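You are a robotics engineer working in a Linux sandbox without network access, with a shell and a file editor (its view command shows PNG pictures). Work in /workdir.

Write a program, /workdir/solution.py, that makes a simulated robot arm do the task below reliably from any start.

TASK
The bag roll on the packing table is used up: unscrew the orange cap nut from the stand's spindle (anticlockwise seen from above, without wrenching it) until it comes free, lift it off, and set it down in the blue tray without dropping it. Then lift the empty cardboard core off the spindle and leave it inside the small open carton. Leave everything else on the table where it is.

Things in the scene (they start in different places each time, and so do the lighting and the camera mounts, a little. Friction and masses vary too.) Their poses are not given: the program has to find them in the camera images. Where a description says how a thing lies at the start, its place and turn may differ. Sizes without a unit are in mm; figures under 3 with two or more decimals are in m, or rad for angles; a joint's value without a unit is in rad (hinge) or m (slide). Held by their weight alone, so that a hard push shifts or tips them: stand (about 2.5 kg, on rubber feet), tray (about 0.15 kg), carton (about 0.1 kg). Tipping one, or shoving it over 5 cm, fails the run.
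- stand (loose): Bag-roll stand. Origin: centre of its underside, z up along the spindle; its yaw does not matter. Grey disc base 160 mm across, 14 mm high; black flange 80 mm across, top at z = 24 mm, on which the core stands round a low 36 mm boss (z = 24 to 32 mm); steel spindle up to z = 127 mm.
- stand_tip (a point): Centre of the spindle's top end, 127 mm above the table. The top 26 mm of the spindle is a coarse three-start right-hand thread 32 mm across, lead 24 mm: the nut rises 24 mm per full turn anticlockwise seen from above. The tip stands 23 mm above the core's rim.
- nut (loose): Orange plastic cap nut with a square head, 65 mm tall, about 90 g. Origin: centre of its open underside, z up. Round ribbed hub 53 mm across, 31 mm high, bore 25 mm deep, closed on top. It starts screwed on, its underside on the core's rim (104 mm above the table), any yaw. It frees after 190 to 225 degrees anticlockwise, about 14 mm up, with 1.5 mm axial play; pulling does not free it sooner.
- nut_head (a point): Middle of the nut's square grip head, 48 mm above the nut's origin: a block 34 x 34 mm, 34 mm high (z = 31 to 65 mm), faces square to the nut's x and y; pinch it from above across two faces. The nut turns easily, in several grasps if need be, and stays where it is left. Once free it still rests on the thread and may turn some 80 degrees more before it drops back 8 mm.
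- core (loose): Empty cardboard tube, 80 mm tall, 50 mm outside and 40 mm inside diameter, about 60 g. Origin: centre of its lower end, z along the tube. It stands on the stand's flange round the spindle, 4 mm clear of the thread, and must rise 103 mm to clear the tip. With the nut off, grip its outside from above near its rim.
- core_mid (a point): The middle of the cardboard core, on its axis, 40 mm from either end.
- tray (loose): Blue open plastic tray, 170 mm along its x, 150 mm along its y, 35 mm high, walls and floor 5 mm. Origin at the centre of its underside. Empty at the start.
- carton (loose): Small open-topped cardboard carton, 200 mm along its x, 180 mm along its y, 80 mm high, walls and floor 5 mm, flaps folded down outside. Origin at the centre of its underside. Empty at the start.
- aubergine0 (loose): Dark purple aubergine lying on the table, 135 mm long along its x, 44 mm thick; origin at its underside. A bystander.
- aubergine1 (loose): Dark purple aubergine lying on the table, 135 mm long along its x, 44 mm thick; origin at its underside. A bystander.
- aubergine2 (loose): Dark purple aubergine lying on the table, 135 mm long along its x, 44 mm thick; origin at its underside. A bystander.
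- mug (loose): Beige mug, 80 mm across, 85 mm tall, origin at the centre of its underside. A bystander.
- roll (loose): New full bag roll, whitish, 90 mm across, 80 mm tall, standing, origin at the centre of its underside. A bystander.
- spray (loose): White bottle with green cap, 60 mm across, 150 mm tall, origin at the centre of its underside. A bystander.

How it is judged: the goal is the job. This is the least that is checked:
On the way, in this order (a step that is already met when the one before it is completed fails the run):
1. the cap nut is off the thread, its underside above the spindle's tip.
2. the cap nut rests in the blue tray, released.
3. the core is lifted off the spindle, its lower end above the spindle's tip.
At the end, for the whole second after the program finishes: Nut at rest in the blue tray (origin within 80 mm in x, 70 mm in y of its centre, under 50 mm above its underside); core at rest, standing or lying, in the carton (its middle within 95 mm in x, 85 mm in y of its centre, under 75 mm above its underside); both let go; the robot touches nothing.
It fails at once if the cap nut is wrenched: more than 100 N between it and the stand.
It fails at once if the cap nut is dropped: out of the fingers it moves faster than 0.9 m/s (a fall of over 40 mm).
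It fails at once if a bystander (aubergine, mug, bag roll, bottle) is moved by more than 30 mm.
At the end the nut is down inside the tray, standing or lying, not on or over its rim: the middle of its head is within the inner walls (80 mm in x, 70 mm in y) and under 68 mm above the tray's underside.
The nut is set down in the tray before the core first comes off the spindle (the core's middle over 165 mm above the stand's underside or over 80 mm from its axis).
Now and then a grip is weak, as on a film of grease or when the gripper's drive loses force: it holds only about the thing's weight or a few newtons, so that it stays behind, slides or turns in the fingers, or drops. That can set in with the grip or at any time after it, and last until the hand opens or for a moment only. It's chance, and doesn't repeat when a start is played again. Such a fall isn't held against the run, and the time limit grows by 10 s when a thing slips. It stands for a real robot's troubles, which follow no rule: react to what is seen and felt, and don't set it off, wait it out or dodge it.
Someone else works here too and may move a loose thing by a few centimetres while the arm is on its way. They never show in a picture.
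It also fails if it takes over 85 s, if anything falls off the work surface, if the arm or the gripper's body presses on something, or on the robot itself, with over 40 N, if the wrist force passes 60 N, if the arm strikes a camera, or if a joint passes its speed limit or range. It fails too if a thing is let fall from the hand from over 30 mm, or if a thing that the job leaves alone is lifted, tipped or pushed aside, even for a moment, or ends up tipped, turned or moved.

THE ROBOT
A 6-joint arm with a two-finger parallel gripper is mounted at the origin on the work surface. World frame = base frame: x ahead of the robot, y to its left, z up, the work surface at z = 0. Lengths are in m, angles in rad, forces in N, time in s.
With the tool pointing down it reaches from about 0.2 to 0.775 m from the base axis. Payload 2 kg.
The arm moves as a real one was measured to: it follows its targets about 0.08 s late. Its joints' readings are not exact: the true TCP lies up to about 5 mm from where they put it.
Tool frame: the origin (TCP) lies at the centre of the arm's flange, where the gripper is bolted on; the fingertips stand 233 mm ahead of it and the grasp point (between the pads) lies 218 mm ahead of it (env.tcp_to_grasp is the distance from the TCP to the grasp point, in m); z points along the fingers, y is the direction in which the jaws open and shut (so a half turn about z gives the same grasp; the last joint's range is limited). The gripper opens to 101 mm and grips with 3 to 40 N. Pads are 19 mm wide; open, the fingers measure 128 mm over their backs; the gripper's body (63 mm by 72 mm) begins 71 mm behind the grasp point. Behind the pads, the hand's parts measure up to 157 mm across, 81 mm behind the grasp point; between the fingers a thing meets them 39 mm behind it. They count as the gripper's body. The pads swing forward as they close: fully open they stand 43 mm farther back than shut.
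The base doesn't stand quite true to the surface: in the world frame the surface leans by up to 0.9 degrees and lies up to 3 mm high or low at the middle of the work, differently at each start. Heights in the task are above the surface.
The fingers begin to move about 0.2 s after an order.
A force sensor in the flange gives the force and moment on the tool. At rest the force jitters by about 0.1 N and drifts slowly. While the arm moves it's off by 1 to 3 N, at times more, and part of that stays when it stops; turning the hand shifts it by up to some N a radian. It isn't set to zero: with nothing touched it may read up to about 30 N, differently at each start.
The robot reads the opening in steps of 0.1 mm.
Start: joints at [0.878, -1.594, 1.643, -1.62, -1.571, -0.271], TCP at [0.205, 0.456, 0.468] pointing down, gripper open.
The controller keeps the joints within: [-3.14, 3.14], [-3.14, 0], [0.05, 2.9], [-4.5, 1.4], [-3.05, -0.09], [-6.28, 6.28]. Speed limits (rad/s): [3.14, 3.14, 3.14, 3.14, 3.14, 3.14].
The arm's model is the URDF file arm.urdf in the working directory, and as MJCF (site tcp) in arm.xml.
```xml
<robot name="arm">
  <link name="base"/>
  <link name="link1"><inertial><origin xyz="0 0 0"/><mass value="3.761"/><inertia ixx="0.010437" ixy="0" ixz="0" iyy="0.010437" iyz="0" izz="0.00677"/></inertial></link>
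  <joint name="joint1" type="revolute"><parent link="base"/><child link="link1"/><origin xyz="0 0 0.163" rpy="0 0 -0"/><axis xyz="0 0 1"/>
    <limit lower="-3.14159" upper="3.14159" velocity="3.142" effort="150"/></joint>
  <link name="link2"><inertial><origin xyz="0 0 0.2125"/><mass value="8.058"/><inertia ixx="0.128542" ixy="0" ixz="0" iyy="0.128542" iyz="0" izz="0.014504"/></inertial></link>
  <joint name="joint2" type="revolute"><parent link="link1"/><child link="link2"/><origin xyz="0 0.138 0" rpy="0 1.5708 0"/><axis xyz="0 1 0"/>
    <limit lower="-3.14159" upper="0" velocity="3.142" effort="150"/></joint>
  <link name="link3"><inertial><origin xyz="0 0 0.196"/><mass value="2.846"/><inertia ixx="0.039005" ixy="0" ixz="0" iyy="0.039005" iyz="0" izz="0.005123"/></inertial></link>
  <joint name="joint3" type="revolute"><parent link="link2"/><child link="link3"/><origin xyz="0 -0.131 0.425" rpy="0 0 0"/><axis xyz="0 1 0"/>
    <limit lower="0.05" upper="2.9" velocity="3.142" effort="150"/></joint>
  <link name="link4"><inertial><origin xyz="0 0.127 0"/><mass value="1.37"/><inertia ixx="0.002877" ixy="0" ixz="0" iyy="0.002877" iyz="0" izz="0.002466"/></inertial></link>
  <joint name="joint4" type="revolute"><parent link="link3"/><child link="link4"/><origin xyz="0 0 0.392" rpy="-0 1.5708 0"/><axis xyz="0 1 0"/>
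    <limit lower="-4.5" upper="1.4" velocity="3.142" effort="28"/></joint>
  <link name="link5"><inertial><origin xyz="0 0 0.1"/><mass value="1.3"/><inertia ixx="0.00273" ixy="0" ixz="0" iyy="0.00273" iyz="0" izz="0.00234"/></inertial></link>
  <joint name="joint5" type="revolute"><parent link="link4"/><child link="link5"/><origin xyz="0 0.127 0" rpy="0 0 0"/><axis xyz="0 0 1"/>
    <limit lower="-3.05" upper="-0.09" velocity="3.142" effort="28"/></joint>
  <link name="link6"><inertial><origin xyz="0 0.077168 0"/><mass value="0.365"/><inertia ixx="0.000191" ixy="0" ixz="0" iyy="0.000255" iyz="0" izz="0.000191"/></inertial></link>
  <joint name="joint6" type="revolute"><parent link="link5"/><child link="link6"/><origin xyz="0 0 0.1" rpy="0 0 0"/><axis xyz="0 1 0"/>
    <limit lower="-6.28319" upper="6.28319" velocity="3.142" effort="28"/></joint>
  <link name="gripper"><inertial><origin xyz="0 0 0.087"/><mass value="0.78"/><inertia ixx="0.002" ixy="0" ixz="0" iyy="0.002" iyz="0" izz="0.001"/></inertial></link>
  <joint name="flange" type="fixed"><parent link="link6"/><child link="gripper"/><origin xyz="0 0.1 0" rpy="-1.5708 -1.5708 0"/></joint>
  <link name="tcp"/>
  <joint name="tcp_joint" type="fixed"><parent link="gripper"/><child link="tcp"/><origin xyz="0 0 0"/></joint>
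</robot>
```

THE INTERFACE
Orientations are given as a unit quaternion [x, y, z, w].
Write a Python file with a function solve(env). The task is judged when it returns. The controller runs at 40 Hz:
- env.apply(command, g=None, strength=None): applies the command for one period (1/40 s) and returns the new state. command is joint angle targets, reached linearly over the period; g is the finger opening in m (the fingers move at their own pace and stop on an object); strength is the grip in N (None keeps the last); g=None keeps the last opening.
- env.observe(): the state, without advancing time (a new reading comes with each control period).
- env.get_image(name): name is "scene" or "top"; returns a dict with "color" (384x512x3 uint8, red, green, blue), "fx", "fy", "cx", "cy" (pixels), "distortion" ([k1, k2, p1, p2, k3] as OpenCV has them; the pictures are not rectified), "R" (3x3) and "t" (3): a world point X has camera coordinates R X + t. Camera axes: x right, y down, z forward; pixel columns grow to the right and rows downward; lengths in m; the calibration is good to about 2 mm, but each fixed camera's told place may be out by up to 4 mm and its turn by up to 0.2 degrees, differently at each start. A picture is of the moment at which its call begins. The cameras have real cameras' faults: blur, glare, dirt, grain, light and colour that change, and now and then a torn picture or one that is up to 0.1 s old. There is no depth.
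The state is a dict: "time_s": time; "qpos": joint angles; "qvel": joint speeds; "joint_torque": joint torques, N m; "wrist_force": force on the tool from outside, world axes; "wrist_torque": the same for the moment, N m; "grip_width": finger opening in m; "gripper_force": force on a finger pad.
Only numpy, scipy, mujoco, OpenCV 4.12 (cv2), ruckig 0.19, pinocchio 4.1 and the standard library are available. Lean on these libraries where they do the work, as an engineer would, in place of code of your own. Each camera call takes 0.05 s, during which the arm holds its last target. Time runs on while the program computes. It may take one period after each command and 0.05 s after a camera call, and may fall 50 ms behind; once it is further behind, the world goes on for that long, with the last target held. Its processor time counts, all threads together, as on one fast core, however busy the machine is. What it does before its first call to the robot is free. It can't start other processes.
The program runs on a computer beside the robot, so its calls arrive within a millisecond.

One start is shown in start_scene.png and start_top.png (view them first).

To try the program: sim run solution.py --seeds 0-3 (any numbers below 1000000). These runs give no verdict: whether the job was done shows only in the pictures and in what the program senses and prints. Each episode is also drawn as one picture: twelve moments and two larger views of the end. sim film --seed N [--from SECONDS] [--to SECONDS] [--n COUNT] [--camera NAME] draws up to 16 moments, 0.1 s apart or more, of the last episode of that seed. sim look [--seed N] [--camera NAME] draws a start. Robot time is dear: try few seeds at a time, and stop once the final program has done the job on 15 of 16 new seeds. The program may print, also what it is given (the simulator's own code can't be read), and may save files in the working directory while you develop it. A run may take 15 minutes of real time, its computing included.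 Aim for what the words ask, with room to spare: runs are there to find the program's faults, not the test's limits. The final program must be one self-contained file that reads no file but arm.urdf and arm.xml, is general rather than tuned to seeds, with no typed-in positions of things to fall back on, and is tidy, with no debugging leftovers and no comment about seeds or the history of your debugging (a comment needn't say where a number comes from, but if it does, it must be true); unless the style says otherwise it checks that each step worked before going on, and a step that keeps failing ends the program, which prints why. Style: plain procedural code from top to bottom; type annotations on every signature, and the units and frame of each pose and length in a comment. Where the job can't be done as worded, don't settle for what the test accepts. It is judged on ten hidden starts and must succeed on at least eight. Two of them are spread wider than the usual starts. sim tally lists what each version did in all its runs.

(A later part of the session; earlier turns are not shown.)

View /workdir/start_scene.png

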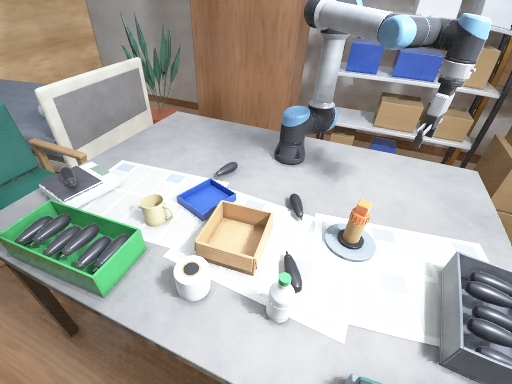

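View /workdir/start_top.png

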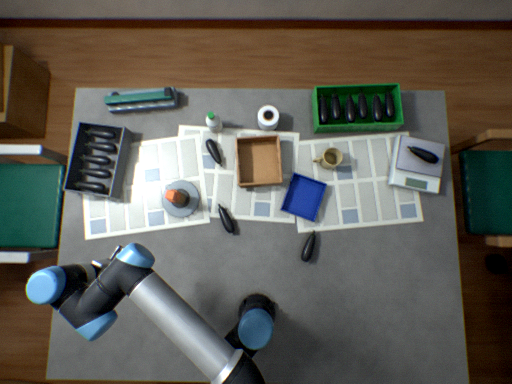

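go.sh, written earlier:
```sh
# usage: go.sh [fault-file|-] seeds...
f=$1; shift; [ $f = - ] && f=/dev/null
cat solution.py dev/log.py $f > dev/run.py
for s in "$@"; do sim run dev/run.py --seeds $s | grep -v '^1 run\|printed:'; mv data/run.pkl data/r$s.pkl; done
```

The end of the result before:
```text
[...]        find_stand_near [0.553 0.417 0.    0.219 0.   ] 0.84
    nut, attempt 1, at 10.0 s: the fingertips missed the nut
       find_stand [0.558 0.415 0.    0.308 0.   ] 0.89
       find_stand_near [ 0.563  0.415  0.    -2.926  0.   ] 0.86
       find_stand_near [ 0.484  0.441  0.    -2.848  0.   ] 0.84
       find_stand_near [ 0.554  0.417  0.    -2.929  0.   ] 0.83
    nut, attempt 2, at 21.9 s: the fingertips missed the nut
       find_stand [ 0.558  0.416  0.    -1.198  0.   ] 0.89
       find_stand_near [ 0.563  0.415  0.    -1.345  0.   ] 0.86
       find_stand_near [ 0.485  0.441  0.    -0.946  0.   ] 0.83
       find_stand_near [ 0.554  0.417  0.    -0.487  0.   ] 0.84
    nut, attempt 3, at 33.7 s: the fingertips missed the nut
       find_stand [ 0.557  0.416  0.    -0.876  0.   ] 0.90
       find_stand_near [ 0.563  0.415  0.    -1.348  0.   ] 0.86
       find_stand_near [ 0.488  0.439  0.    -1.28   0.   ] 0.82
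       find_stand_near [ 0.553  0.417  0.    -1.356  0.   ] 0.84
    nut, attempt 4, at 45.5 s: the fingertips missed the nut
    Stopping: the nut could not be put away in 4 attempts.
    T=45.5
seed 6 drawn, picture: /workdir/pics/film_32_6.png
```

```bash
cd /workdir; cat > dev/rv.py <<'E'
import sys; sys.path[:0]=['dev','.']
import solution as S, numpy as np, cv2
from looks import groups
np.set_printoptions(precision=3,suppress=True)
def view(g):
    st,n,ims=g;it=iter(ims)
    class E:
        tcp_to_grasp=.2185
        def observe(s): return st
        def apply(s,*a): return st
        def get_image(s,n): return next(it)
    r=S.connect(E()); r['held']=st['grip_width'] if st['gripper_force']>5 and st['grip_width']>.02 else None
    return S.look(r,(n,))[0]
if __name__=='__main__':
  T=[]
  for a in sys.argv[1:]:
    s,k=a.split(':');g=groups(f'data/r{s}.pkl')[int(k)];v=view(g)
    im=g[2][0]['color'][:,:,::-1];w=np.dstack([~v['clear']*120,v['warm']*600,v['warm']*600]);r=np.dstack([~v['clear']*120,v['red']*0,v['red']*600])
    T.append(cv2.resize(np.hstack([x[110:300,110:440].astype(np.uint8) for x in (im,w,r)]),None,fx=2,fy=2))
  cv2.imwrite('pics/a.png',np.vstack(T))
E
python dev/rv.py 6:0 6:2 6:3 3:-2; PYTHONPATH=dev python - <<'E'
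from rv import *
G=groups('data/r6.pkl');V=[view(g) for g in G[:2]];th={}
p,m=S.find_stand(V);S.note_stand(V,th,S.STAND_WITH_NUT,p);print(th)
E
```

View /workdir/pics/a.png

```text
Traceback (most recent call last):
  File "<stdin>", line 1, in <module>
  File "/workdir/dev/rv.py", line 2, in <module>
    import solution as S, numpy as np, cv2
  File "/workdir/solution.py", line 11, in <module>
    import cv2
ModuleNotFoundError: No module named 'cv2'
```

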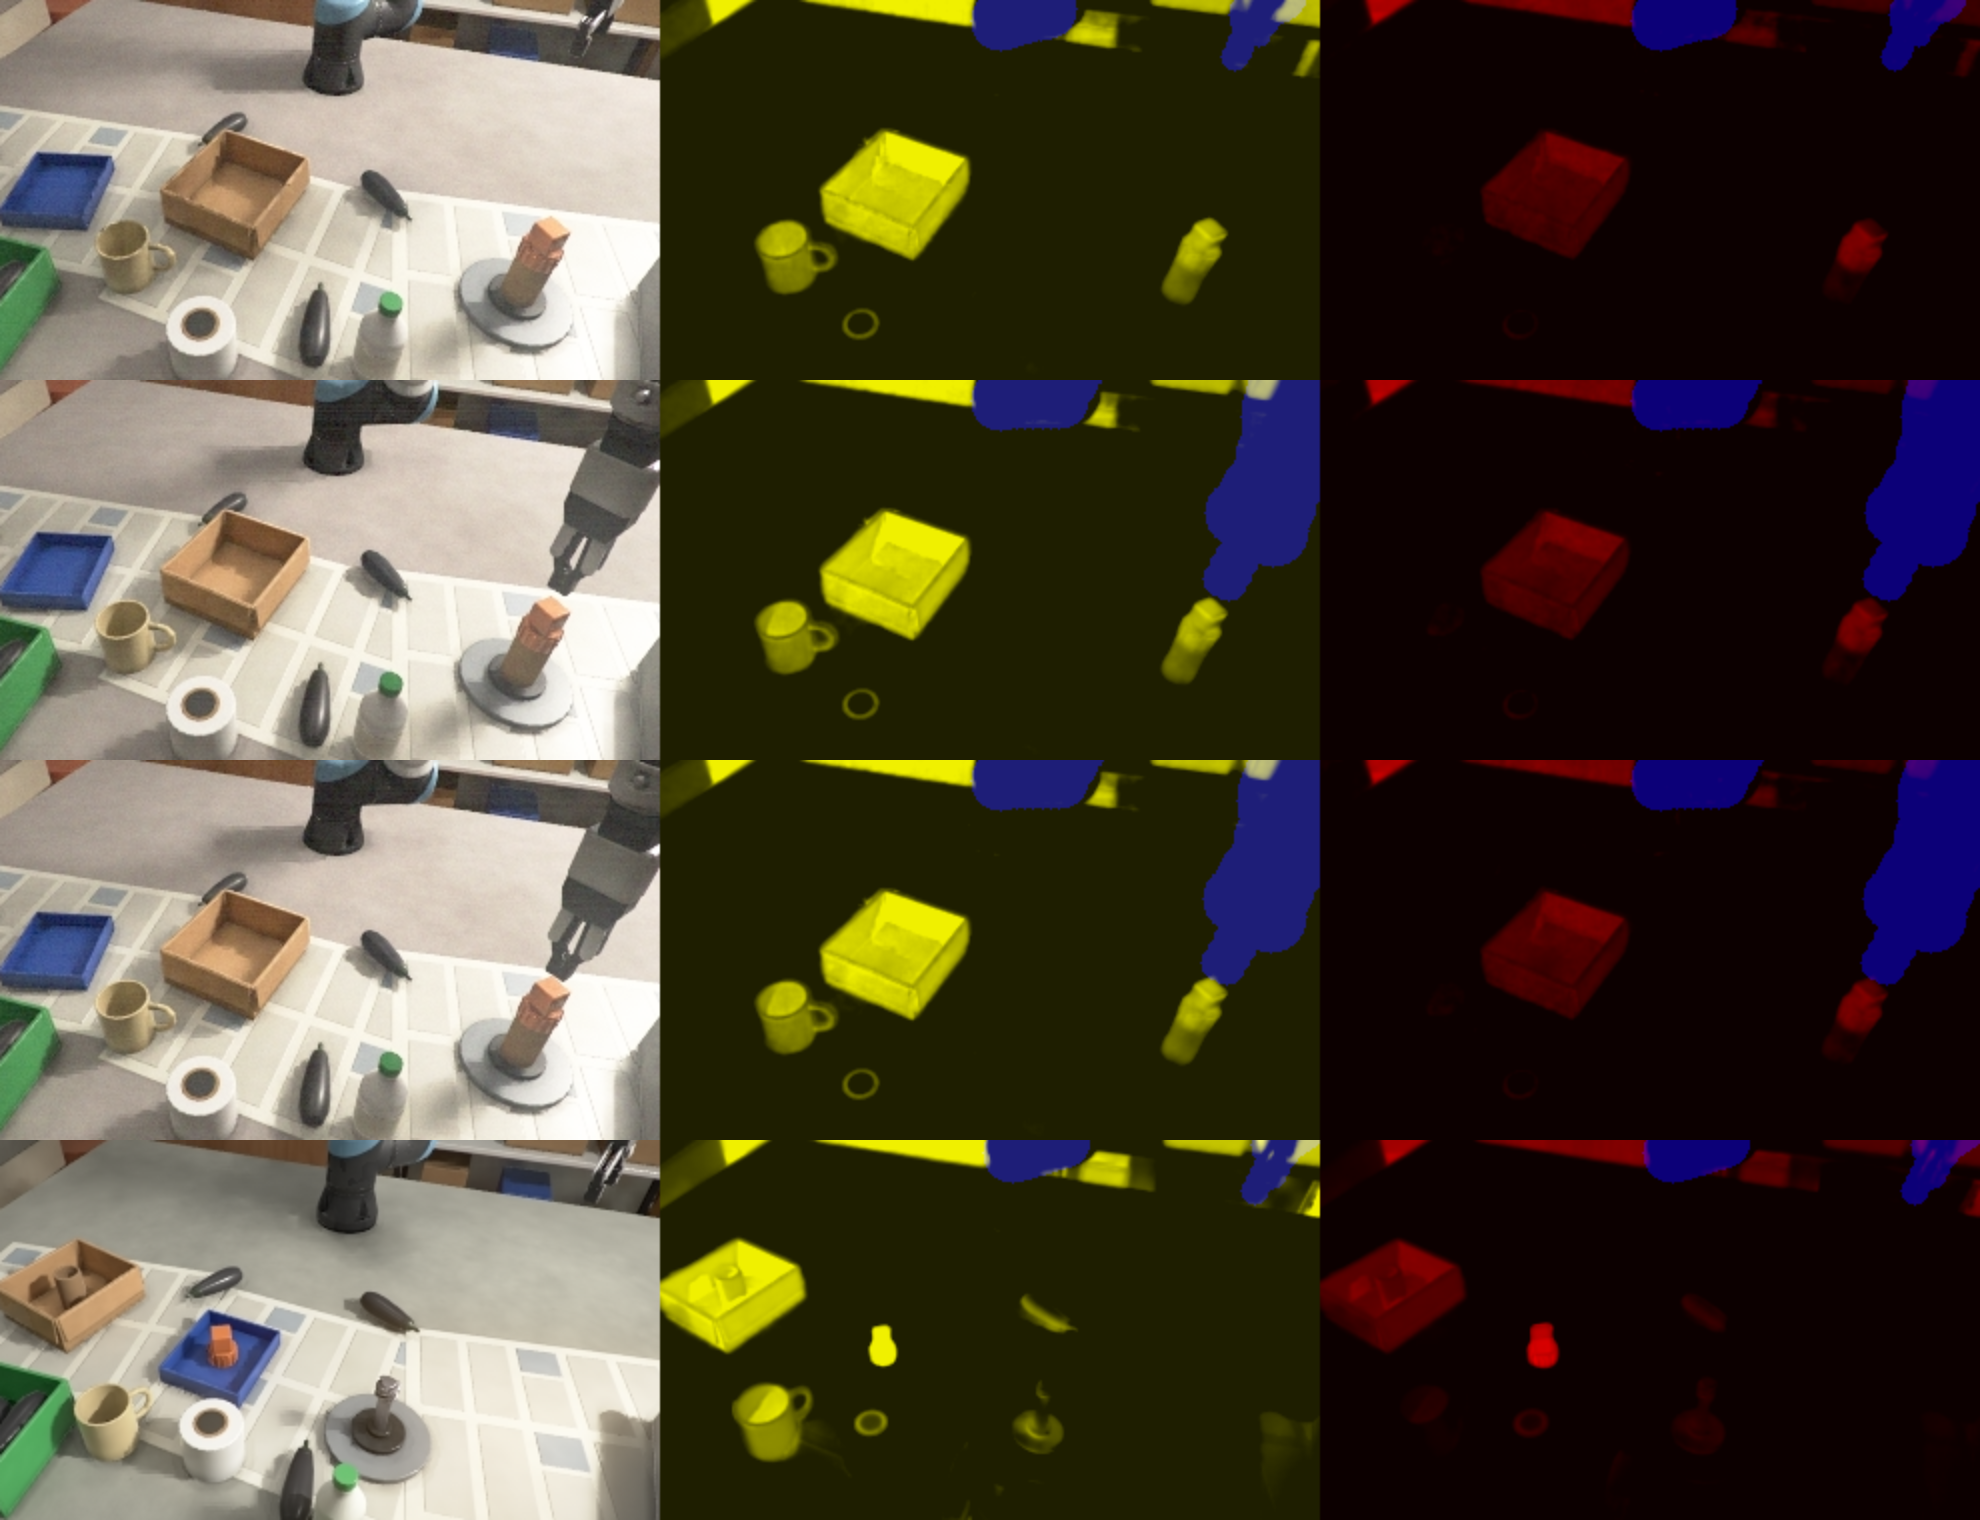

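```bash
cd /workdir; python - <<'E'
import sys; sys.path.insert(0,'dev')
from ed import rep
rep('''            weight = clear''','''            # Cutting off the most vivid part evens out haze and shade across the thing.
            values = np.minimum(values, 0.4 * values.min() + 0.6 * np.percentile(values, 98))
            weight = clear''')
rep("min(values.std() + 1e-4, 0.06)","min(values.std() + 1e-4, 0.05)")
rep("FAINT = 0.016","FAINT = 0.013")
rep("blue) + 15","blue) + 30")
rep('''fit(views, "red", solid, [stand + [x''','''fit(views, "warm", solid, [stand + [x''')
rep('''fit(views[:1], "warm", solid, [pose])[0][:2]''','''find_stand_near(views[:1], solid, pose)[0][:2]''')
rep('''        pose, match = find_stand_near(views, solid, things["stand"])
''','''        # The grey hand stands just clear of the outline; masked, it would let the outline slide under it.
        views[0]["clear"] = np.ones_like(views[0]["clear"])
        pose, match = find_stand_near(views, solid, things["stand"])
''')
rep("< 0.009:","< 0.011:")
rep('''    beside = things["core_lifted"] and np.linalg.norm(stand[:2] - things["stand"][:2]) > CORE_RADIUS
    if match > GOOD_MATCH and not beside:''','''    beside = things["core_stage"] != "tried" and np.linalg.norm(stand[:2] - things["stand"][:2]) > CORE_RADIUS
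    if match > needed and not beside:''')
rep('''    change = floor_change(things["empty_carton"], carton_floor(views, things["carton"]))
''','''    changed = floor_change(things["empty_carton"], carton_floor(views, things["carton"])) > CORE_CHANGE
    released = things["core_stage"] == "set down"
''')
rep('''    views = without(views, placed(NUT, things["nut"]))
''','''    if changed and released:
        return "carton", things["carton"]
    needed = SURE_MATCH if changed or released else GOOD_MATCH  # to believe that it is anywhere else
    views = without(views, placed(NUT, things["nut"]))
''')
rep('''    if change > CORE_CHANGE and (match < SURE_MATCH or beyond_walls(things, "carton", core) < 0):
        return "carton", things["carton"]
    require(match > GOOD_MATCH, "the core is not to be seen")
    return "loose", core
''','''    if match > needed and beyond_walls(things, "carton", on_axis(core, CORE_HEIGHT / 2)) > WALL:
        return "loose", core
    require(changed, "the core is not to be seen")
    return "carton", things["carton"]
''')
rep('''    where, pose = find_core(survey(robot, things), things) if things["core_tried"] else ("spindle", things["stand"])
    things["core_tried"] = True
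''','''    if things["core_stage"] == "untried":
        where, pose = "spindle", things["stand"]
        things["core_stage"] = "tried"
    else:
        where, pose = find_core(survey(robot, things), things)
''')
rep('''    set_down(robot, things, "carton", hang)
''','''    set_down(robot, things, "carton", hang)
    things["core_stage"] = "set down"
''')
rep('''things["core_lifted"] = True''','''things["core_stage"] = "lifted"''')
rep('''"core_tried": False, "core_lifted": False}''','''"core_stage": "untried"}''')
rep('''and the flags "core_tried" and "core_lifted".''','''and "core_stage": "untried", "tried", "lifted" or "set down".''')
rep("CORE_CHANGE = 0.15","CORE_CHANGE = 0.18")
E
sed -i "s/'core_lifted':True/'core_stage':'lifted'/" dev/tc.py
cat > dev/th.py <<'E'
from rv import *
for s in sys.argv[1:]:
    G=groups(f'data/r{s}.pkl');V=[view(g) for g in G[:2]];th={}
    for k,v in S.BOXES.items(): th[k]=S.find_box(V,*v)[0]
    V=S.without(V,S.placed(S.CARTON,th['carton']))
    p,m=S.find_stand(V);S.note_stand(V,th,S.STAND_WITH_NUT,p);print(s,round(m,2),th['scene_error']*1e3,end=' | ')
    for g in G[2:]:
        class E:
            tcp_to_grasp=.2185
            def observe(s): return g[0]
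        h=S.connect(E())['target']
        if g[1]=='scene' and np.linalg.norm(h[:2]-p[:2])<.1:
            v=S.without([view(g)],S.placed(S.CARTON,th['carton']));v[0]['clear'][:]=True
            q,m=S.find_stand_near(v,S.STAND_WITH_NUT if g[0]['grip_width']<.01 else S.STAND_WITH_CORE,p);print(((q-p)[:2]-th['scene_error']).round(3)*1e3,round(m,2),end=' ')
        elif g[0]['gripper_force']>5:
            k=min(S.BOXES,key=lambda k:np.linalg.norm(th[k][:2]-h[:2]));c,sol,_=S.BOXES[k];v=[view(g)]
            q,m=S.fit(v,c,sol,[S.fit(v,c,sol,S.guesses_round(th[k],.03,th[k][3:4]))[0]]);print(k,(q-th[k])[:2].round(3)*1e3,round(m,2),end=' ')
    print()
E
python dev/th.py 1 3 5 6 8 9 11 12 14 16;python dev/tc.py 1 3 5 8 9 11 12 14 16; python dev/tp.py solution
```

```text
1 0.95 [ 5.975 -3.005] | [ 0. -0.] 0.98 tray [ 4. -3.] 0.98 [ 4. -1.] 0.92 carton [ 5. -1.] 0.98 
3 0.89 [4.006 1.167] | [-0. -0.] 0.92 tray [-14.  24.] 0.97 tray [-15.  24.] 0.97 [ 6. -1.] 0.82 carton [4. 4.] 0.98 
5 0.95 [-2.789 -0.938] | [-0. -0.] 0.97 tray [1. 1.] 0.99 [6. 0.] 0.92 carton [ 4. -1.] 0.97 
6 0.9 [-4.307  2.697] | [-0.  0.] 0.87 [-0.  0.] 0.87 [ 1. -0.] 0.87 [ 1. -0.] 0.87 [-2.  0.] 0.87 [ 1. -0.] 0.87 [1. 0.] 0.87 [-0.  0.] 0.87 [ 0. -0.] 0.87 [0. 0.] 0.87 [0. 0.] 0.87 [0. 0.] 0.87 
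8 0.92 [ 5.4   -0.299] | [-0.  0.] 0.97 tray [9. 1.] 0.9 [ 3. -1.] 0.92 carton [ 3. -1.] 0.84 
9 0.95 [-3.134 -0.626] | [0. 0.] 0.98 tray [-3.  1.] 0.96 [4. 4.] 0.95 carton [-3.  1.] 0.95 
11 0.97 [0.139 0.107] | [0. 0.] 0.98 [ 0. -0.] 0.98 [ 0. -0.] 0.98 tray [0. 0.] 0.99 [ 4. -1.] 0.9 carton [6. 1.] 0.99 
12 0.96 [ 0.013 -1.196] | [-0.  0.] 0.97 tray [ 5. -2.] 0.98 [5. 4.] 0.9 carton [0. 0.] 0.98 
14 0.97 [2.651 1.328] | [-0. -0.] 0.98 tray [2. 4.] 0.99 [5. 4.] 0.93 carton [0. 1.] 0.96 
16 0.94 [3.419 3.96 ] | [-0.  0.] 0.98 tray [22.  1.] 0.99 tray [22.  1.] 0.99 [5. 1.] 0.92 carton [3. 3.] 0.95 
1 44   loose [ 0.434 -0.184] 0.94   stand_near [0.419 0.343] 0.13   loose [ 0.788 -0.154] 0.52 -> carton
3 49   loose [ 0.566 -0.086] 0.96   stand_near [0.625 0.183] 0.61   loose [ 0.413 -0.472] 0.57 -> carton
5 45   loose [ 0.658 -0.046] 0.96   stand_near [0.413 0.241] 0.00   loose [ 0.81  -0.113] 0.21 -> carton
8 25   loose [ 0.518 -0.367] 0.00the nut is not to be seen in the tray
8 58   loose [ 0.469 -0.354] 0.92   stand_near [0.474 0.328] 0.48   loose [0.606 0.153] 0.80 -> loose
8 79   loose [ 0.469 -0.354] 0.92   stand_near [0.475 0.327] 0.48   loose [ 0.399 -0.187] 0.54 -> carton
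9 46   loose [0.534 0.216] 0.83   stand_near [ 0.507 -0.213] 0.04   loose [ 0.719 -0.179] 0.43 -> carton
11 16   loose [0.439 0.288] 0.03the nut is not to be seen in the tray
11 34   loose [0.423 0.413] 0.00the nut is not to be seen in the tray
11 80   loose [0.434 0.364] 0.86   stand_near [0.322 0.061] 0.00   loose [ 0.807 -0.12 ] 0.45 -> carton
12 47   loose [0.442 0.39 ] 0.94   stand_near [ 0.705 -0.184] 0.70   loose [ 0.71  -0.188] 0.53 -> carton
14 23   loose [ 0.416 -0.015] 0.00the nut is not to be seen in the tray
14 53   loose [ 0.453 -0.025] 0.95   stand_near [ 0.566 -0.209] 0.63   loose [ 0.563 -0.253] 0.84 -> loose
14 74   loose [ 0.453 -0.025] 0.95   stand_near [ 0.71  -0.149] 0.69   loose [0.546 0.386] 0.43 -> carton
16 45   loose [ 0.454 -0.186] 0.94   stand_near [0.439 0.059] 0.01   loose [ 0.716 -0.136] 0.46 -> carton
 0 0.27s | 0.92 [ -6  -1   0 0.98] [  5   1   1 0.87] | 0.93 [-12  -0   0 0.98] [  7   2   1 0.97] | 0.96 [ -6  -5  -0 0.98] [  1   0  38 0.95]
 1 0.26s | 0.97 [  4  -1  -0 0.98] [ -3   1   0 0.97] | 0.97 [  4  -3   0 0.98] [ -2   2  -0 0.98] | 0.95 [  6  -3   3 0.98] [ -0   3   7 0.95]
 2 0.27s | 0.96 [ -5   2   1 0.98] [  3  -2  -1 0.95] | 0.96 [  1   5   0 0.98] [  0  -4  -0 0.98] | 0.96 [ -1   1  17 0.97] [  0  -1   8 0.96]
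 3 0.24s | 0.97 [  4   4   0 0.98] [ -2  -2  -0 0.98] | 0.96 [ -2   2  -0 0.96] [  1  -2   0 0.97] | 0.89 [  4   1 -28 0.95] [ -6  -5 -11 0.89]
 4 0.27s | 0.95 [ -5   3   0 0.98] [  2  -4  -1 0.95] | 0.97 [ -3  -2   0 0.99] [  1   2  -0 0.97] | 0.97 [ -2  -0  -0 0.98] [ -1  -0 -34 0.95]
 5 0.26s | 0.97 [  4  -0   0 0.99] [ -4   1   0 0.98] | 0.98 [  1   1   0 0.99] [ -1  -1  -0 0.98] | 0.95 [ -4  -1   5 0.97] [  1   2  -2 0.95]
 6 0.24s | 0.96 [  1  -0   0 0.95] [ -1   0   0 0.96] | 0.98 [ -0   0   0 0.98] [  0  -0  -0 0.98] | 0.90 [ -6   3 -27 0.88] [ -1  -1  29 0.93]
 7 0.26s | 0.91 [ -2   0  -0 0.90] [  1  -1   0 0.93] | 0.98 [ -1   1  -0 0.98] [  1  -1  -0 0.98] | 0.92 [-11   2   0 0.93] [  0  -2   5 0.96]
 8 0.26s | 0.92 [  4  -0   2 0.88] [ -1   1  -0 0.96] | 0.96 [  1  -1   1 0.95] [ -0   0  -0 0.97] | 0.92 [  6  -1  -1 0.97] [ -2  -4  -2 0.90]
 9 0.26s | 0.91 [ -3   1   0 0.87] [  3  -1  -0 0.96] | 0.96 [ -3   2   0 0.97] [  3  -1   0 0.98] | 0.95 [ -3  -1  -0 0.97] [  1  -2  -4 0.95]
10 0.27s | 0.98 [  0   2   0 0.99] [ -0  -2   0 0.96] | 0.98 [  1   3   0 0.98] [ -1  -2  -0 0.98] | 0.96 [ -8   2  19 0.98] [  1  -2  10 0.96]
11 0.26s | 0.98 [  5  -0  -0 0.99] [ -2   1   0 0.98] | 0.83 [  1  -0   0 0.99] [-14  -0  -0 0.27] | 0.97 [ -0  -0  -4 0.98] [177 -211 -26 0.82]
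12 0.25s | 0.97 [  1   0  -0 0.98] [ -1  -1   0 0.95] | 0.96 [  5  -2   1 0.98] [ -3   2   1 0.97] | 0.96 [ -0  -1 -15 0.98] [ -1   2 -35 0.95]
13 0.25s | 0.96 [ -2   1  -0 0.98] [  1  -0  -0 0.94] | 0.98 [ -3  -0   0 0.99] [  1  -0  -0 0.97] | 0.92 [ -6   1  34 0.98] [  2   4  44 0.91]
14 0.25s | 0.97 [  2   1   0 0.96] [ -1  -1  -0 0.98] | 0.98 [  2  -0   0 0.99] [ -1   0   1 0.98] | 0.97 [  3   3  15 0.97] [ -1   1   5 0.96]
15 0.25s | 0.96 [  6   3  -0 0.98] [ -4  -1   0 0.97] | 0.98 [  1  -2  -1 0.98] [ -0   2   0 0.98] | 0.96 [  4   1   1 0.98] [ -2   1  -1 0.96]
16 0.25s | 0.94 [  4   3  -1 0.95] [ -3  -4  -2 0.96] | 0.97 [  2   5  -0 0.99] [ -1  -3  -0 0.98] | 0.94 [  4   4   8 0.98] [ -1  -4 -33 0.96]
17 0.25s | 0.94 [  2  -3   1 0.91] [ -0   3   1 0.98] | 0.97 [  3  -2   0 0.98] [ -2   2   0 0.98] | 0.93 [  5  -1  16 0.97] [ -5   4  30 0.95]
18 0.26s | 0.96 [  2   3  -0 0.96] [ -1  -3  -1 0.97] | 0.98 [  2   2  -0 0.98] [ -1  -1  -0 0.98] | 0.97 [  3   3  -4 0.98] [ -0  -0   8 0.96]
19 0.25s | 0.96 [ -3  -3  -0 0.95] [  1   2   0 0.97] | 0.96 [ -6  -1  -0 0.98] [  4   1   0 0.98] | 0.97 [ -3  -3  -0 0.98] [  0   0  -0 0.96]
```

```bash
cd /workdir; python - <<'E'
import sys; sys.path.insert(0,'dev')
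from ed import rep
rep('''    rough = fit(views, "warm", solid, [stand + [x, y, 0, 0, 0] for x in shifts for y in shifts])[0]
    return fit(views, "warm", solid, [rough])
''','''    guesses = [stand + [x, y, 0, 0, 0] for x in shifts for y in shifts]
    starts = [stand] + [fit(views, colour, solid, guesses)[0] for colour in ("warm", "red")]
    fits = [fit(views, "warm", solid, [start]) for start in starts]
    nearby = [found for found in fits if np.linalg.norm(found[0][:2] - stand[:2]) < 0.08]
    return max(nearby, key=lambda found: found[1], default=(stand.copy(), 0.0))
''')
rep("NUT_SEAT - 0.012","NUT_SEAT - 0.018")
rep("return guesses[0], 0.0","return guesses[0].copy(), 0.0")
E
python dev/th.py 3 6 9 12 14;python dev/tc.py 3 12 14
sed -i "s/grep -v '^1 run/grep -v '3.0 w=\\\\|^1 run/" dev/go.sh; bash dev/go.sh - 6 100 101 102 103 104
```

```text
3 0.89 [4.203 1.499] | [-1. -1.] 0.92 tray [-14.  24.] 0.97 tray [-15.  24.] 0.97 [ 5. -2.] 0.83 carton [4. 4.] 0.98 
6 0.9 [-5.423  3.26 ] | [ 1. -1.] 0.87 [ 1. -1.] 0.87 [ 1. -0.] 0.88 [ 1. -0.] 0.88 [-2.  0.] 0.88 [ 2. -1.] 0.87 [ 2. -1.] 0.87 [ 0. -0.] 0.88 [ 1. -1.] 0.87 [ 0. -0.] 0.87 [ 1. -0.] 0.87 [ 1. -0.] 0.88 
9 0.95 [-3.134 -0.626] | [0. 0.] 0.98 tray [-3.  1.] 0.96 [2. 2.] 0.94 carton [-3.  1.] 0.95 
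12 0.96 [ 0.013 -1.196] | [-0. -0.] 0.97 tray [ 5. -2.] 0.98 [3. 2.] 0.92 carton [0. 0.] 0.98 
14 0.97 [2.651 1.328] | [ 0. -0.] 0.98 tray [2. 4.] 0.99 [3. 3.] 0.93 carton [0. 1.] 0.96 
3 49   loose [ 0.566 -0.086] 0.96   stand_near [0.626 0.183] 0.62   loose [ 0.413 -0.472] 0.57 -> carton
12 47   loose [0.442 0.39 ] 0.94   stand_near [ 0.553 -0.246] 0.01   loose [ 0.71  -0.188] 0.53 -> carton
14 23   loose [ 0.416 -0.015] 0.00the nut is not to be seen in the tray
14 53   loose [ 0.453 -0.025] 0.95   stand_near [ 0.56  -0.228] 0.83   loose [ 0.563 -0.253] 0.84 -> loose
14 74   loose [ 0.453 -0.025] 0.95   stand_near [ 0.546 -0.234] 0.00   loose [0.546 0.386] 0.43 -> carton
seed 6: ran (50.48 s, 1.13 s of it while the program computed)
  peaks (forces smoothed over 0.04 s; joint_speed as a share of its limit): {'wrist_N': 20.76, 'joint_speed': 0.79}
       find_stand [0.557 0.415 0.    0.31  0.   ] 0.90
       find_stand_near [ 0.551  0.418  0.    -0.167  0.   ] 0.88
       find_stand_near [ 0.552  0.418  0.    -0.169  0.   ] 0.88
       squeeze t=9.9 25.0 w=33.7 gf=15.0 [ 0.559  0.418  0.159 -2.222]
       squeeze t=12.7 25.0 w=33.3 gf=29.1 [ 0.559  0.418  0.159 -3.792]
       find_loose [ 0.582 -0.379  0.005  0.529  0.   ] 0.96
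       find_stand_near [0.551 0.417 0.    0.296 0.   ] 0.74
       squeeze t=35.0 25.0 w=49.1 gf=24.0 [ 0.558  0.419  0.1   -0.325]
       floor_change 0.651
       find_loose [ 0.584 -0.379  0.005  0.588  0.   ] 0.96
    Done: the nut is in the tray and the core is in the carton.
    T=49.1
seed 6 drawn, picture: /workdir/pics/film_33_6.png
seed 100: ran (51.06 s, 1.06 s of it while the program computed)
  peaks (forces smoothed over 0.04 s; joint_speed as a share of its limit): {'wrist_N': 16.61, 'joint_speed': 0.79}
       find_stand [ 0.529 -0.309  0.     0.131  0.   ] 0.96
       find_stand_near [ 0.527 -0.31   0.    -0.289  0.   ] 0.98
       find_stand_near [ 0.526 -0.311  0.    -0.264  0.   ] 0.98
       squeeze t=11.3 25.0 w=35.7 gf=21.6 [ 0.53  -0.305  0.156 -1.833]
       squeeze t=15.2 25.0 w=34.1 gf=21.6 [ 0.536 -0.306  0.157 -3.322]
       find_loose [ 0.66   0.257  0.005 -0.341  0.   ] 0.94
       find_stand_near [ 0.531 -0.306  0.     0.112  0.   ] 0.95
       squeeze t=36.1 25.0 w=48.8 gf=23.7 [ 0.536 -0.305  0.097  0.696]
       floor_change 1.128
       find_loose [ 0.663  0.254  0.005 -0.519  0.   ] 0.93
    Done: the nut is in the tray and the core is in the carton.
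    T=49.7
seed 100 drawn, picture: /workdir/pics/film_34_100.png
seed 101: ran (47.67 s, 1.09 s of it while the program computed)
  peaks (forces smoothed over 0.04 s; joint_speed as a share of its limit): {'wrist_N': 26.67, 'joint_speed': 0.79}
       find_stand [0.417 0.236 0.    0.375 0.   ] 0.96
       find_stand_near [0.423 0.237 0.    0.368 0.   ] 0.97
       find_stand_near [0.423 0.236 0.    0.367 0.   ] 0.97
       squeeze t=9.7 25.0 w=33.5 gf=27.6 [ 0.417  0.236  0.151 -1.218]
       squeeze t=12.5 25.0 w=33.5 gf=27.7 [ 0.416  0.236  0.151 -2.789]
       find_loose [0.513 0.033 0.032 3.424 1.571] 0.96
       find_stand_near [0.427 0.236 0.    0.622 0.   ] 0.93
       squeeze t=31.4 25.0 w=49.8 gf=24.0 [0.415 0.237 0.092 0.018]
       floor_change 0.99
       find_loose [0.489 0.025 0.005 0.157 0.   ] 0.96
    Done: the nut is in the tray and the core is in the carton.
    T=46.3
seed 101 drawn, picture: /workdir/pics/film_35_101.png
seed 102: ran (50.28 s, 1.02 s of it while the program computed)
  peaks (forces smoothed over 0.04 s; joint_speed as a share of its limit): {'wrist_N': 16.01, 'joint_speed': 0.79}; upsets: ['tray was moved 26 mm at 21.0 s']
       find_stand [ 0.621 -0.064  0.     0.04   0.   ] 0.97
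       find_stand_near [ 0.62  -0.065  0.    -0.085  0.   ] 0.98
       find_stand_near [ 0.62  -0.065  0.    -0.084  0.   ] 0.97
       squeeze t=10.0 25.0 w=35.3 gf=21.3 [ 0.621 -0.064  0.153 -1.585]
       squeeze t=12.7 25.0 w=36.7 gf=20.6 [ 0.62  -0.064  0.153 -3.091]
       squeeze t=14.8 25.0 w=34.1 gf=22.7 [ 0.62  -0.064  0.153 -3.216]
       find_loose [0.477 0.268 0.005 0.136 0.   ] 0.95
       find_stand_near [ 0.623 -0.064  0.    -0.018  0.   ] 0.93
       squeeze t=35.2 25.0 w=48.7 gf=23.8 [ 0.62  -0.065  0.095  0.457]
       floor_change 0.721
       find_loose [0.486 0.27  0.005 0.186 0.   ] 0.88
    Done: the nut is in the tray and the core is in the carton.
    T=48.9
seed 102 drawn, picture: /workdir/pics/film_36_102.png
seed 103: ran (48.78 s, 1.02 s of it while the program computed)
  peaks (forces smoothed over 0.04 s; joint_speed as a share of its limit): {'wrist_N': 26.13, 'joint_speed': 0.79}; upsets: ['tray was moved 18 mm at 2.7 s']
       find_stand [ 0.453 -0.197  0.     0.816  0.   ] 0.92
       find_stand_near [ 0.455 -0.199  0.     0.829  0.   ] 0.97
       find_stand_near [ 0.455 -0.199  0.     0.83   0.   ] 0.97
       squeeze t=11.0 25.0 w=33.6 gf=24.1 [ 0.451 -0.198  0.153 -2.394]
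       squeeze t=13.9 25.0 w=33.7 gf=24.0 [ 0.451 -0.199  0.153 -3.964]
       find_loose [ 0.49  -0.004  0.032  3.502  1.571] 0.95
       find_stand_near [ 0.459 -0.197  0.     0.734  0.   ] 0.93
       squeeze t=33.5 25.0 w=48.0 gf=31.7 [ 0.451 -0.2    0.094  0.56 ]
       floor_change 0.429
       find_loose [ 0.466 -0.008  0.005  0.318  0.   ] 0.87
    Done: the nut is in the tray and the core is in the carton.
    T=47.4
seed 103 drawn, picture: /workdir/pics/film_37_103.png
seed 104: ran (48.89 s, 0.99 s of it while the program computed)
  peaks (forces smoothed over 0.04 s; joint_speed as a share of its limit): {'wrist_N': 19.68, 'joint_speed': 0.79}
       find_stand [0.538 0.094 0.    0.085 0.   ] 0.96
       find_stand_near [0.543 0.095 0.    0.063 0.   ] 0.97
       find_stand_near [0.543 0.095 0.    0.064 0.   ] 0.97
       squeeze t=11.1 25.0 w=33.6 gf=24.2 [ 0.543  0.096  0.156 -2.775]
       squeeze t=14.0 25.0 w=33.6 gf=26.5 [ 0.543  0.095  0.156 -4.345]
       find_loose [ 0.43   0.358  0.005 -0.029  0.   ] 0.94
       find_stand_near [ 0.547  0.096  0.    -0.176  0.   ] 0.92
       squeeze t=33.0 25.0 w=47.8 gf=33.5 [0.544 0.095 0.097 0.222]
       floor_change 1.154
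       find_loose [ 0.431  0.359  0.005 -0.006  0.   ] 0.95
    Done: the nut is in the tray and the core is in the carton.
    T=47.5
seed 104 drawn, picture: /workdir/pics/film_38_104.png
```

```bash
cd /workdir; python - <<'E'
import sys; sys.path.insert(0,'dev')
from ed import rep
rep('''            break
        things["stand"], moved = pose, views
    return moved
''','''            return moved
        things["stand"], moved = pose, views
    raise RuntimeError("the stand is not seen in the same place twice")
''')
E
cat dev/f_lift.py > dev/f_lift2.py; cat >> dev/f_lift2.py <<'E'
_ns=note_stand
def note_stand(v,t,s,p):
    first='stand' not in t
    _ns(v,t,s,p)
    if first: t['stand']=p+[-.03,.02,0,0,0]; print('   INJECTED stale stand')
E
cat > dev/f_box.py <<'E'

_n={};_T={}
_sd=set_down
def set_down(r,t,n,h): _T.update(r=r,t=t); _sd(r,t,n,h)
def FAULT(names,g,strength,env):
    "let go once of each thing over the carton"
    if 'carry' in names:
        k='nut' if 'attempt_nut' in names else 'core'
        if k not in _n and np.linalg.norm(_T['r']['target'][:2]-_T['t']['carton'][:2])<.09:
            _n[k]=0; print('   INJECTED drop',k); return .07,strength
        if k in _n:
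            _n[k]+=1
            if _n[k]==12: return 0.,strength
    return g,strength
E
bash dev/go.sh dev/f_lift2.py 15;  bash dev/go.sh dev/f_box.py 10; python dev/peaks.py data/r15.pkl data/r10.pkl
```

```text
seed 15: ran (84.03 s, 2.67 s of it while the program computed)
  peaks (forces smoothed over 0.04 s; joint_speed as a share of its limit): {'wrist_N': 16.79, 'joint_speed': 0.79}
       find_stand [ 0.613 -0.074  0.    -0.028  0.   ] 0.96
       find_stand_near [ 0.617 -0.073  0.    -0.014  0.   ] 0.98
       INJECTED stale stand
       find_stand_near [ 0.617 -0.073  0.    -0.006  0.   ] 0.98
       find_stand_near [ 0.618 -0.073  0.     0.006  0.   ] 0.98
       squeeze t=11.9 25.0 w=35.9 gf=20.9 [ 0.613 -0.074  0.153 -1.414]
       squeeze t=15.0 25.0 w=37.0 gf=20.4 [ 0.614 -0.073  0.153 -2.892]
       squeeze t=17.1 25.0 w=33.8 gf=22.9 [ 0.615 -0.073  0.153 -3.032]
       INJECTED slip nut 21.1
    nut, attempt 1, at 21.3 s: it slipped out of the fingers while being lifted
       find_stand [ 0.612 -0.075  0.    -0.154  0.   ] 0.95
       find_loose [ 0.504 -0.133  0.014  1.278  0.   ] 0.89
       find_stand_near [ 0.606 -0.08   0.    -0.415  0.   ] 0.94
       find_stand_near [ 0.606 -0.08   0.    -0.419  0.   ] 0.95
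       squeeze t=34.0 25.0 w=33.5 gf=28.4 [ 0.614 -0.074  0.169 -1.844]
       squeeze t=36.8 25.0 w=33.3 gf=30.6 [ 0.614 -0.074  0.169 -3.415]
       find_loose [ 0.552  0.218  0.005 -0.107  0.   ] 0.96
       find_stand_near [ 0.62  -0.071  0.    -0.448  0.   ] 0.91
       find_stand_near [ 0.62  -0.071  0.    -0.042  0.   ] 0.91
       squeeze t=57.4 25.0 w=48.3 gf=23.8 [ 0.618 -0.07   0.094  0.475]
       INJECTED slip core 58.1
    core, attempt 1, at 58.3 s: it slipped out of the fingers while being lifted
       floor_change 0.011
       find_loose [0.554 0.22  0.005 0.059 0.   ] 0.95
       find_stand_near [ 0.61  -0.074  0.    -0.551  0.   ] 0.78
       find_stand_near [ 0.619 -0.072  0.    -0.474  0.   ] 0.91
       find_stand_near [ 0.618 -0.072  0.    -0.759  0.   ] 0.91
       squeeze t=68.2 25.0 w=48.5 gf=23.9 [ 0.613 -0.073  0.094  0.473]
       floor_change 0.75
       find_loose [0.554 0.22  0.005 0.069 0.   ] 0.95
    Done: the nut is in the tray and the core is in the carton.
    T=82.6
seed 15 drawn, picture: /workdir/pics/film_39_15.png
seed 10: ran (47.38 s, 2.21 s of it while the program computed)
  peaks (forces smoothed over 0.04 s; joint_speed as a share of its limit): {'wrist_N': 28.34, 'joint_speed': 0.79}
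       find_stand [ 0.419  0.343  0.    -0.319  0.   ] 0.96
       find_stand_near [ 0.41   0.345  0.    -0.303  0.   ] 0.98
       find_stand_near [ 0.41   0.345  0.    -0.296  0.   ] 0.97
       squeeze t=8.8 25.0 w=33.5 gf=25.2 [ 0.419  0.343  0.16  -1.676]
       squeeze t=11.6 25.0 w=33.5 gf=25.8 [ 0.418  0.343  0.16  -3.246]
       INJECTED drop nut
    nut, attempt 1, at 19.9 s: it slipped out of the fingers on the way
       find_stand [-0.027 -0.81   0.     2.304  0.   ] 0.47
       find_loose [0.455 0.012 0.032 6.269 1.571] 0.74
    nut, attempt 2, at 28.5 s: the fingers cannot get down beside it
       find_stand [-0.025 -0.809  0.     2.3    0.   ] 0.47
       find_loose [0.455 0.014 0.032 6.213 1.571] 0.74
    nut, attempt 3, at 37.3 s: the fingers cannot get down beside it
       find_stand [-0.027 -0.812  0.     2.599  0.   ] 0.47
       find_loose [ 0.454  0.014  0.032 -0.071  1.571] 0.74
    nut, attempt 4, at 46.0 s: the fingers cannot get down beside it
    Stopping: the nut could not be put away in 4 attempts.
    T=46.0
seed 10 drawn, picture: /workdir/pics/film_40_10.png
data/r15.pkl ['8.1s 10N unscrew_nut', '30.1s 10N unscrew_nut', '44.6s 17N set_down', '77.3s 13N set_down']
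data/r10.pkl ['5.0s 13N unscrew_nut', '28.2s 34N pick_up', '36.9s 33N pick_up', '45.7s 32N pick_up']
```

```bash
cd /workdir; python dev/rv.py 10:3 10:4; sim film --seed 10 --from 27.5 --to 28.6 --n 2; cd /workdir; python - <<'E'
import sys; sys.path.insert(0,'dev')
from rv import *
G=groups('data/r10.pkl');V=[view(g) for g in G[3:5]];c=S.find_box(V,*S.BOXES['carton']);print(c)
W=S.without(V,S.placed(S.CARTON,c[0]));T=[]
for g,v,w in zip(G[3:5],V,W):
    u,r=S.project(v,c[0][None,:3])[0].astype(int);a=np.s_[r-50:r+40,u-45:u+45]
    T.append(np.hstack([np.mean([i['color'] for i in g[2]],0)[a][:,:,::-1]]+[np.dstack([x['red'][a]*600]*3) for x in (v,w)]))
cv2.imwrite('pics/a.png',cv2.resize(np.vstack(T).astype(np.uint8),None,fx=6,fy=6,interpolation=cv2.INTER_CUBIC))
import pickle
L,I=pickle.load(open('data/r10.pkl','rb'));st=[l[3] for l in L if l[3]['time_s']>28.2][0]
class E:
    tcp_to_grasp=.2185
    def observe(s): return st
print(S.connect(E())['target'],st['grip_width'])
E
```

View /workdir/pics/a.png

```text
picture: /workdir/pics/part_0_10.png
(array([ 0.534, -0.039,  0.   , -0.139,  0.   ]), 0.9760945971384866)
[ 0.486  0.011  0.076 -0.014] 0.08339400000000001
```

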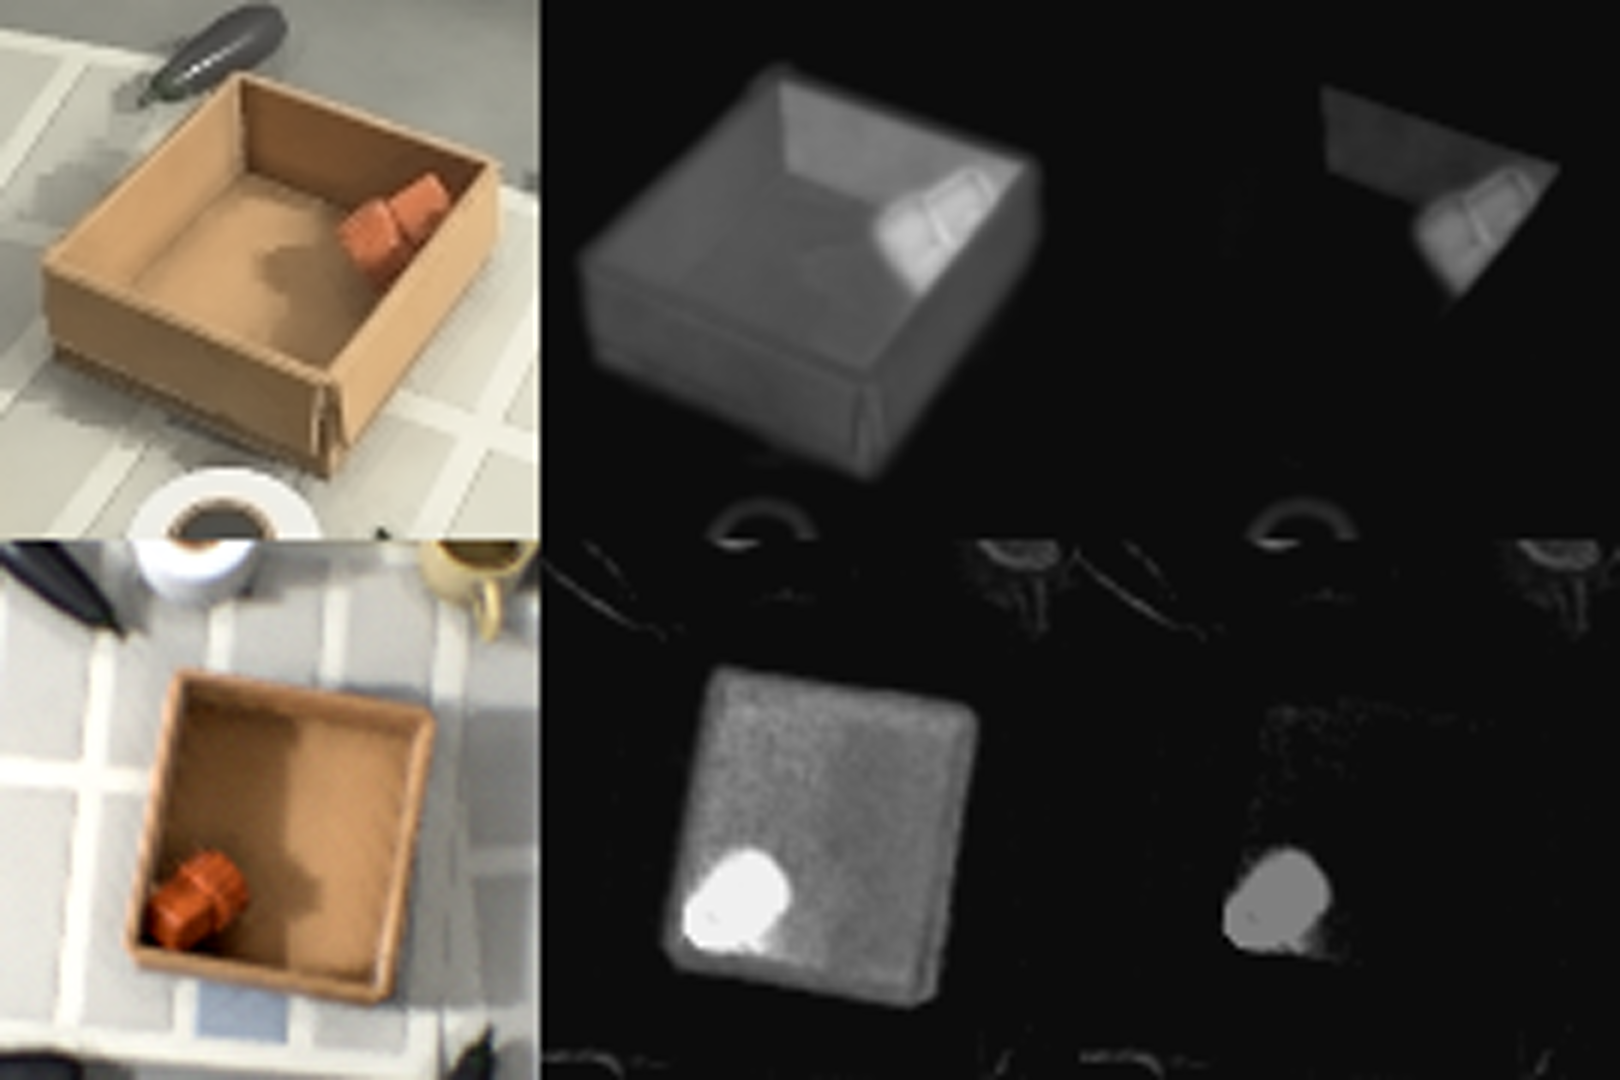

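```bash
cd /workdir; python - <<'E'
import sys,re; sys.path.insert(0,'dev')
from ed import rep
s=open('solution.py').read()
rep(s[s.index('def note_stand'):s.index('def hover_over_stand')],'')
rep('''        note_stand(views, things, STAND_WITH_NUT, stand)
''','''        things["stand"] = stand
        if "scene_error" not in things:
            things["scene_error"] = find_stand_near(views[:1], STAND_WITH_NUT, stand)[0][:2] - stand[:2]
''')
rep('''        note_stand(views, things, STAND_WITH_CORE, stand)
''','''        things["stand"] = stand
''')
rep(s[s.index('# What is known'):s.index('Things = dict')],'''# What is known of the table:
#   "stand", "tray", "carton" and, once it is put away, "nut": thing poses
#   "hand_error":   where the hand feels the stand less where the cameras see it (m, world axes)
#   "scene_error":  where the scene camera alone sees the stand less where both do (m, world x and y)
#   "nut_top":      world z (m) of the hand when its fingertips touch the screwed-on nut
#   "empty_carton": carton_floor of the carton while it was empty
#   "core_stage":   "untried", "tried", "lifted" or "set down"
#   "blocked":      how many grasps of a fallen thing have failed in a row
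''')
rep('''"core_stage": "untried"}''','''"core_stage": "untried", "blocked": 0}''')
rep('''    grasp, width = max(grasps, key=lambda option: min(finger_room(things, *option), 0.025))
''','''    grasps = sorted(grasps, key=lambda option: -min(finger_room(things, *option), 0.025))
    grasp, width = grasps[things["blocked"] % len(grasps)]
    things["blocked"] += 1
''')
rep('''width + 0.015)
''','''width + 0.015)
    things["blocked"] = 0
''')
rep('''        for guesses in (standing, lying[:4], lying[4:8], lying[8:12], lying[12:]):
            fits.append(fit(views, "red", solid, [fit(views, "red", solid, guesses)[0]]))
''','''        # The carton's walls hide its floor from the side, so only the last (top) view counts there.
        useful = views[-1:] if beyond_walls(things, "carton", place) < 0 else views
        for guesses in (standing, lying[:4], lying[4:8], lying[8:12], lying[12:]):
            fits.append(fit(useful, "red", solid, [fit(useful, "red", solid, guesses)[0]]))
''')
rep("        lower(robot, goal[2], 0.03)","        lower(robot, goal[2], 0.025)")
E
python dev/tc.py 1 3 5 8 9 11 12 14 16 100 101 102 103 104; bash dev/go.sh dev/f_box.py 10
```

```text
1 44   loose [ 0.434 -0.184] 0.94   stand_near [0.482 0.347] 0.00   loose [ 0.788 -0.154] 0.52 -> carton
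3 49   loose [ 0.566 -0.086] 0.96   stand_near [0.626 0.183] 0.62   loose [ 0.413 -0.472] 0.57 -> carton
5 45   loose [ 0.658 -0.046] 0.96   stand_near [0.416 0.243] 0.00   loose [ 0.81  -0.113] 0.21 -> carton
8 25   loose [ 0.518 -0.367] 0.00the nut is not to be seen in the tray
8 58   loose [ 0.469 -0.354] 0.92   stand_near [0.489 0.335] 0.60   loose [0.606 0.153] 0.80 -> loose
8 79   loose [ 0.469 -0.354] 0.92   stand_near [0.489 0.336] 0.60   loose [ 0.399 -0.187] 0.54 -> carton
9 46   loose [0.534 0.216] 0.83   stand_near [ 0.446 -0.278] 0.02   loose [ 0.719 -0.179] 0.43 -> carton
11 16   loose [0.439 0.288] 0.03the nut is not to be seen in the tray
11 34   loose [0.423 0.413] 0.00the nut is not to be seen in the tray
11 80   loose [0.434 0.364] 0.86   stand_near [0.579 0.111] 0.00   loose [ 0.313 -0.247] 0.53 -> carton
12 47   loose [0.442 0.39 ] 0.94   stand_near [ 0.553 -0.246] 0.01   loose [ 0.71  -0.188] 0.53 -> carton
14 23   loose [ 0.416 -0.015] 0.00the nut is not to be seen in the tray
14 53   loose [ 0.453 -0.025] 0.95   stand_near [ 0.56  -0.228] 0.83   loose [ 0.563 -0.253] 0.84 -> loose
14 74   loose [ 0.453 -0.025] 0.95   stand_near [ 0.546 -0.234] 0.00   loose [0.546 0.386] 0.43 -> carton
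16 45   loose [ 0.454 -0.186] 0.94   stand_near [0.44  0.059] 0.01   loose [ 0.716 -0.136] 0.46 -> carton
100 49   loose [0.663 0.254] 0.93   stand_near [ 0.525 -0.287] 0.25   loose [ 0.721 -0.151] 0.43 -> carton
101 46   loose [0.489 0.025] 0.96   stand_near [0.392 0.285] 0.00   loose [ 0.349 -0.342] 0.51 -> carton
102 48   loose [0.486 0.27 ] 0.88   stand_near [ 0.618 -0.074] 0.00   loose [ 0.461 -0.257] 0.49 -> carton
103 47   loose [ 0.466 -0.008] 0.87   stand_near [ 0.444 -0.225] 0.00   loose [0.771 0.09 ] 0.68 -> carton
104 47   loose [0.431 0.359] 0.95   stand_near [0.531 0.081] 0.05   loose [ 0.806 -0.137] 0.53 -> carton
seed 10: ran (58.36 s, 1.68 s of it while the program computed)
  peaks (forces smoothed over 0.04 s; joint_speed as a share of its limit): {'wrist_N': 12.45, 'joint_speed': 0.79}
       find_stand [ 0.419  0.343  0.    -0.319  0.   ] 0.96
       find_stand_near [ 0.41   0.345  0.    -0.303  0.   ] 0.98
       find_stand_near [ 0.41   0.345  0.    -0.313  0.   ] 0.97
       squeeze t=8.8 25.0 w=33.7 gf=13.1 [ 0.419  0.343  0.16  -1.676]
       squeeze t=11.6 25.0 w=33.5 gf=26.3 [ 0.418  0.343  0.16  -3.246]
       INJECTED drop nut
    nut, attempt 1, at 19.8 s: it slipped out of the fingers on the way
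       find_stand [-0.027 -0.81   0.     2.304  0.   ] 0.47
       find_loose [0.55  0.001 0.032 0.172 1.571] 0.87
       squeeze t=31.4 25.0 w=62.0 gf=38.4 [0.581 0.005 0.034 0.172]
       find_loose [ 0.538 -0.371  0.032  0.282  1.571] 0.96
       find_stand_near [ 0.414  0.345  0.    -0.382  0.   ] 0.92
       squeeze t=48.6 25.0 w=48.3 gf=15.3 [ 0.417  0.342  0.102 -0.16 ]
       INJECTED drop core
    core, attempt 1, at 53.5 s: it slipped out of the fingers on the way
       floor_change 0.378
       find_loose [ 0.534 -0.373  0.032  6.502  1.571] 0.95
       find_stand_near [0.429 0.311 0.    0.126 0.   ] 0.00
       find_loose [ 0.437 -0.019  0.025  4.575  1.571] 0.57
    Done: the nut is in the tray and the core is in the carton.
    T=57.0
seed 10 drawn, picture: /workdir/pics/film_41_10.png
```

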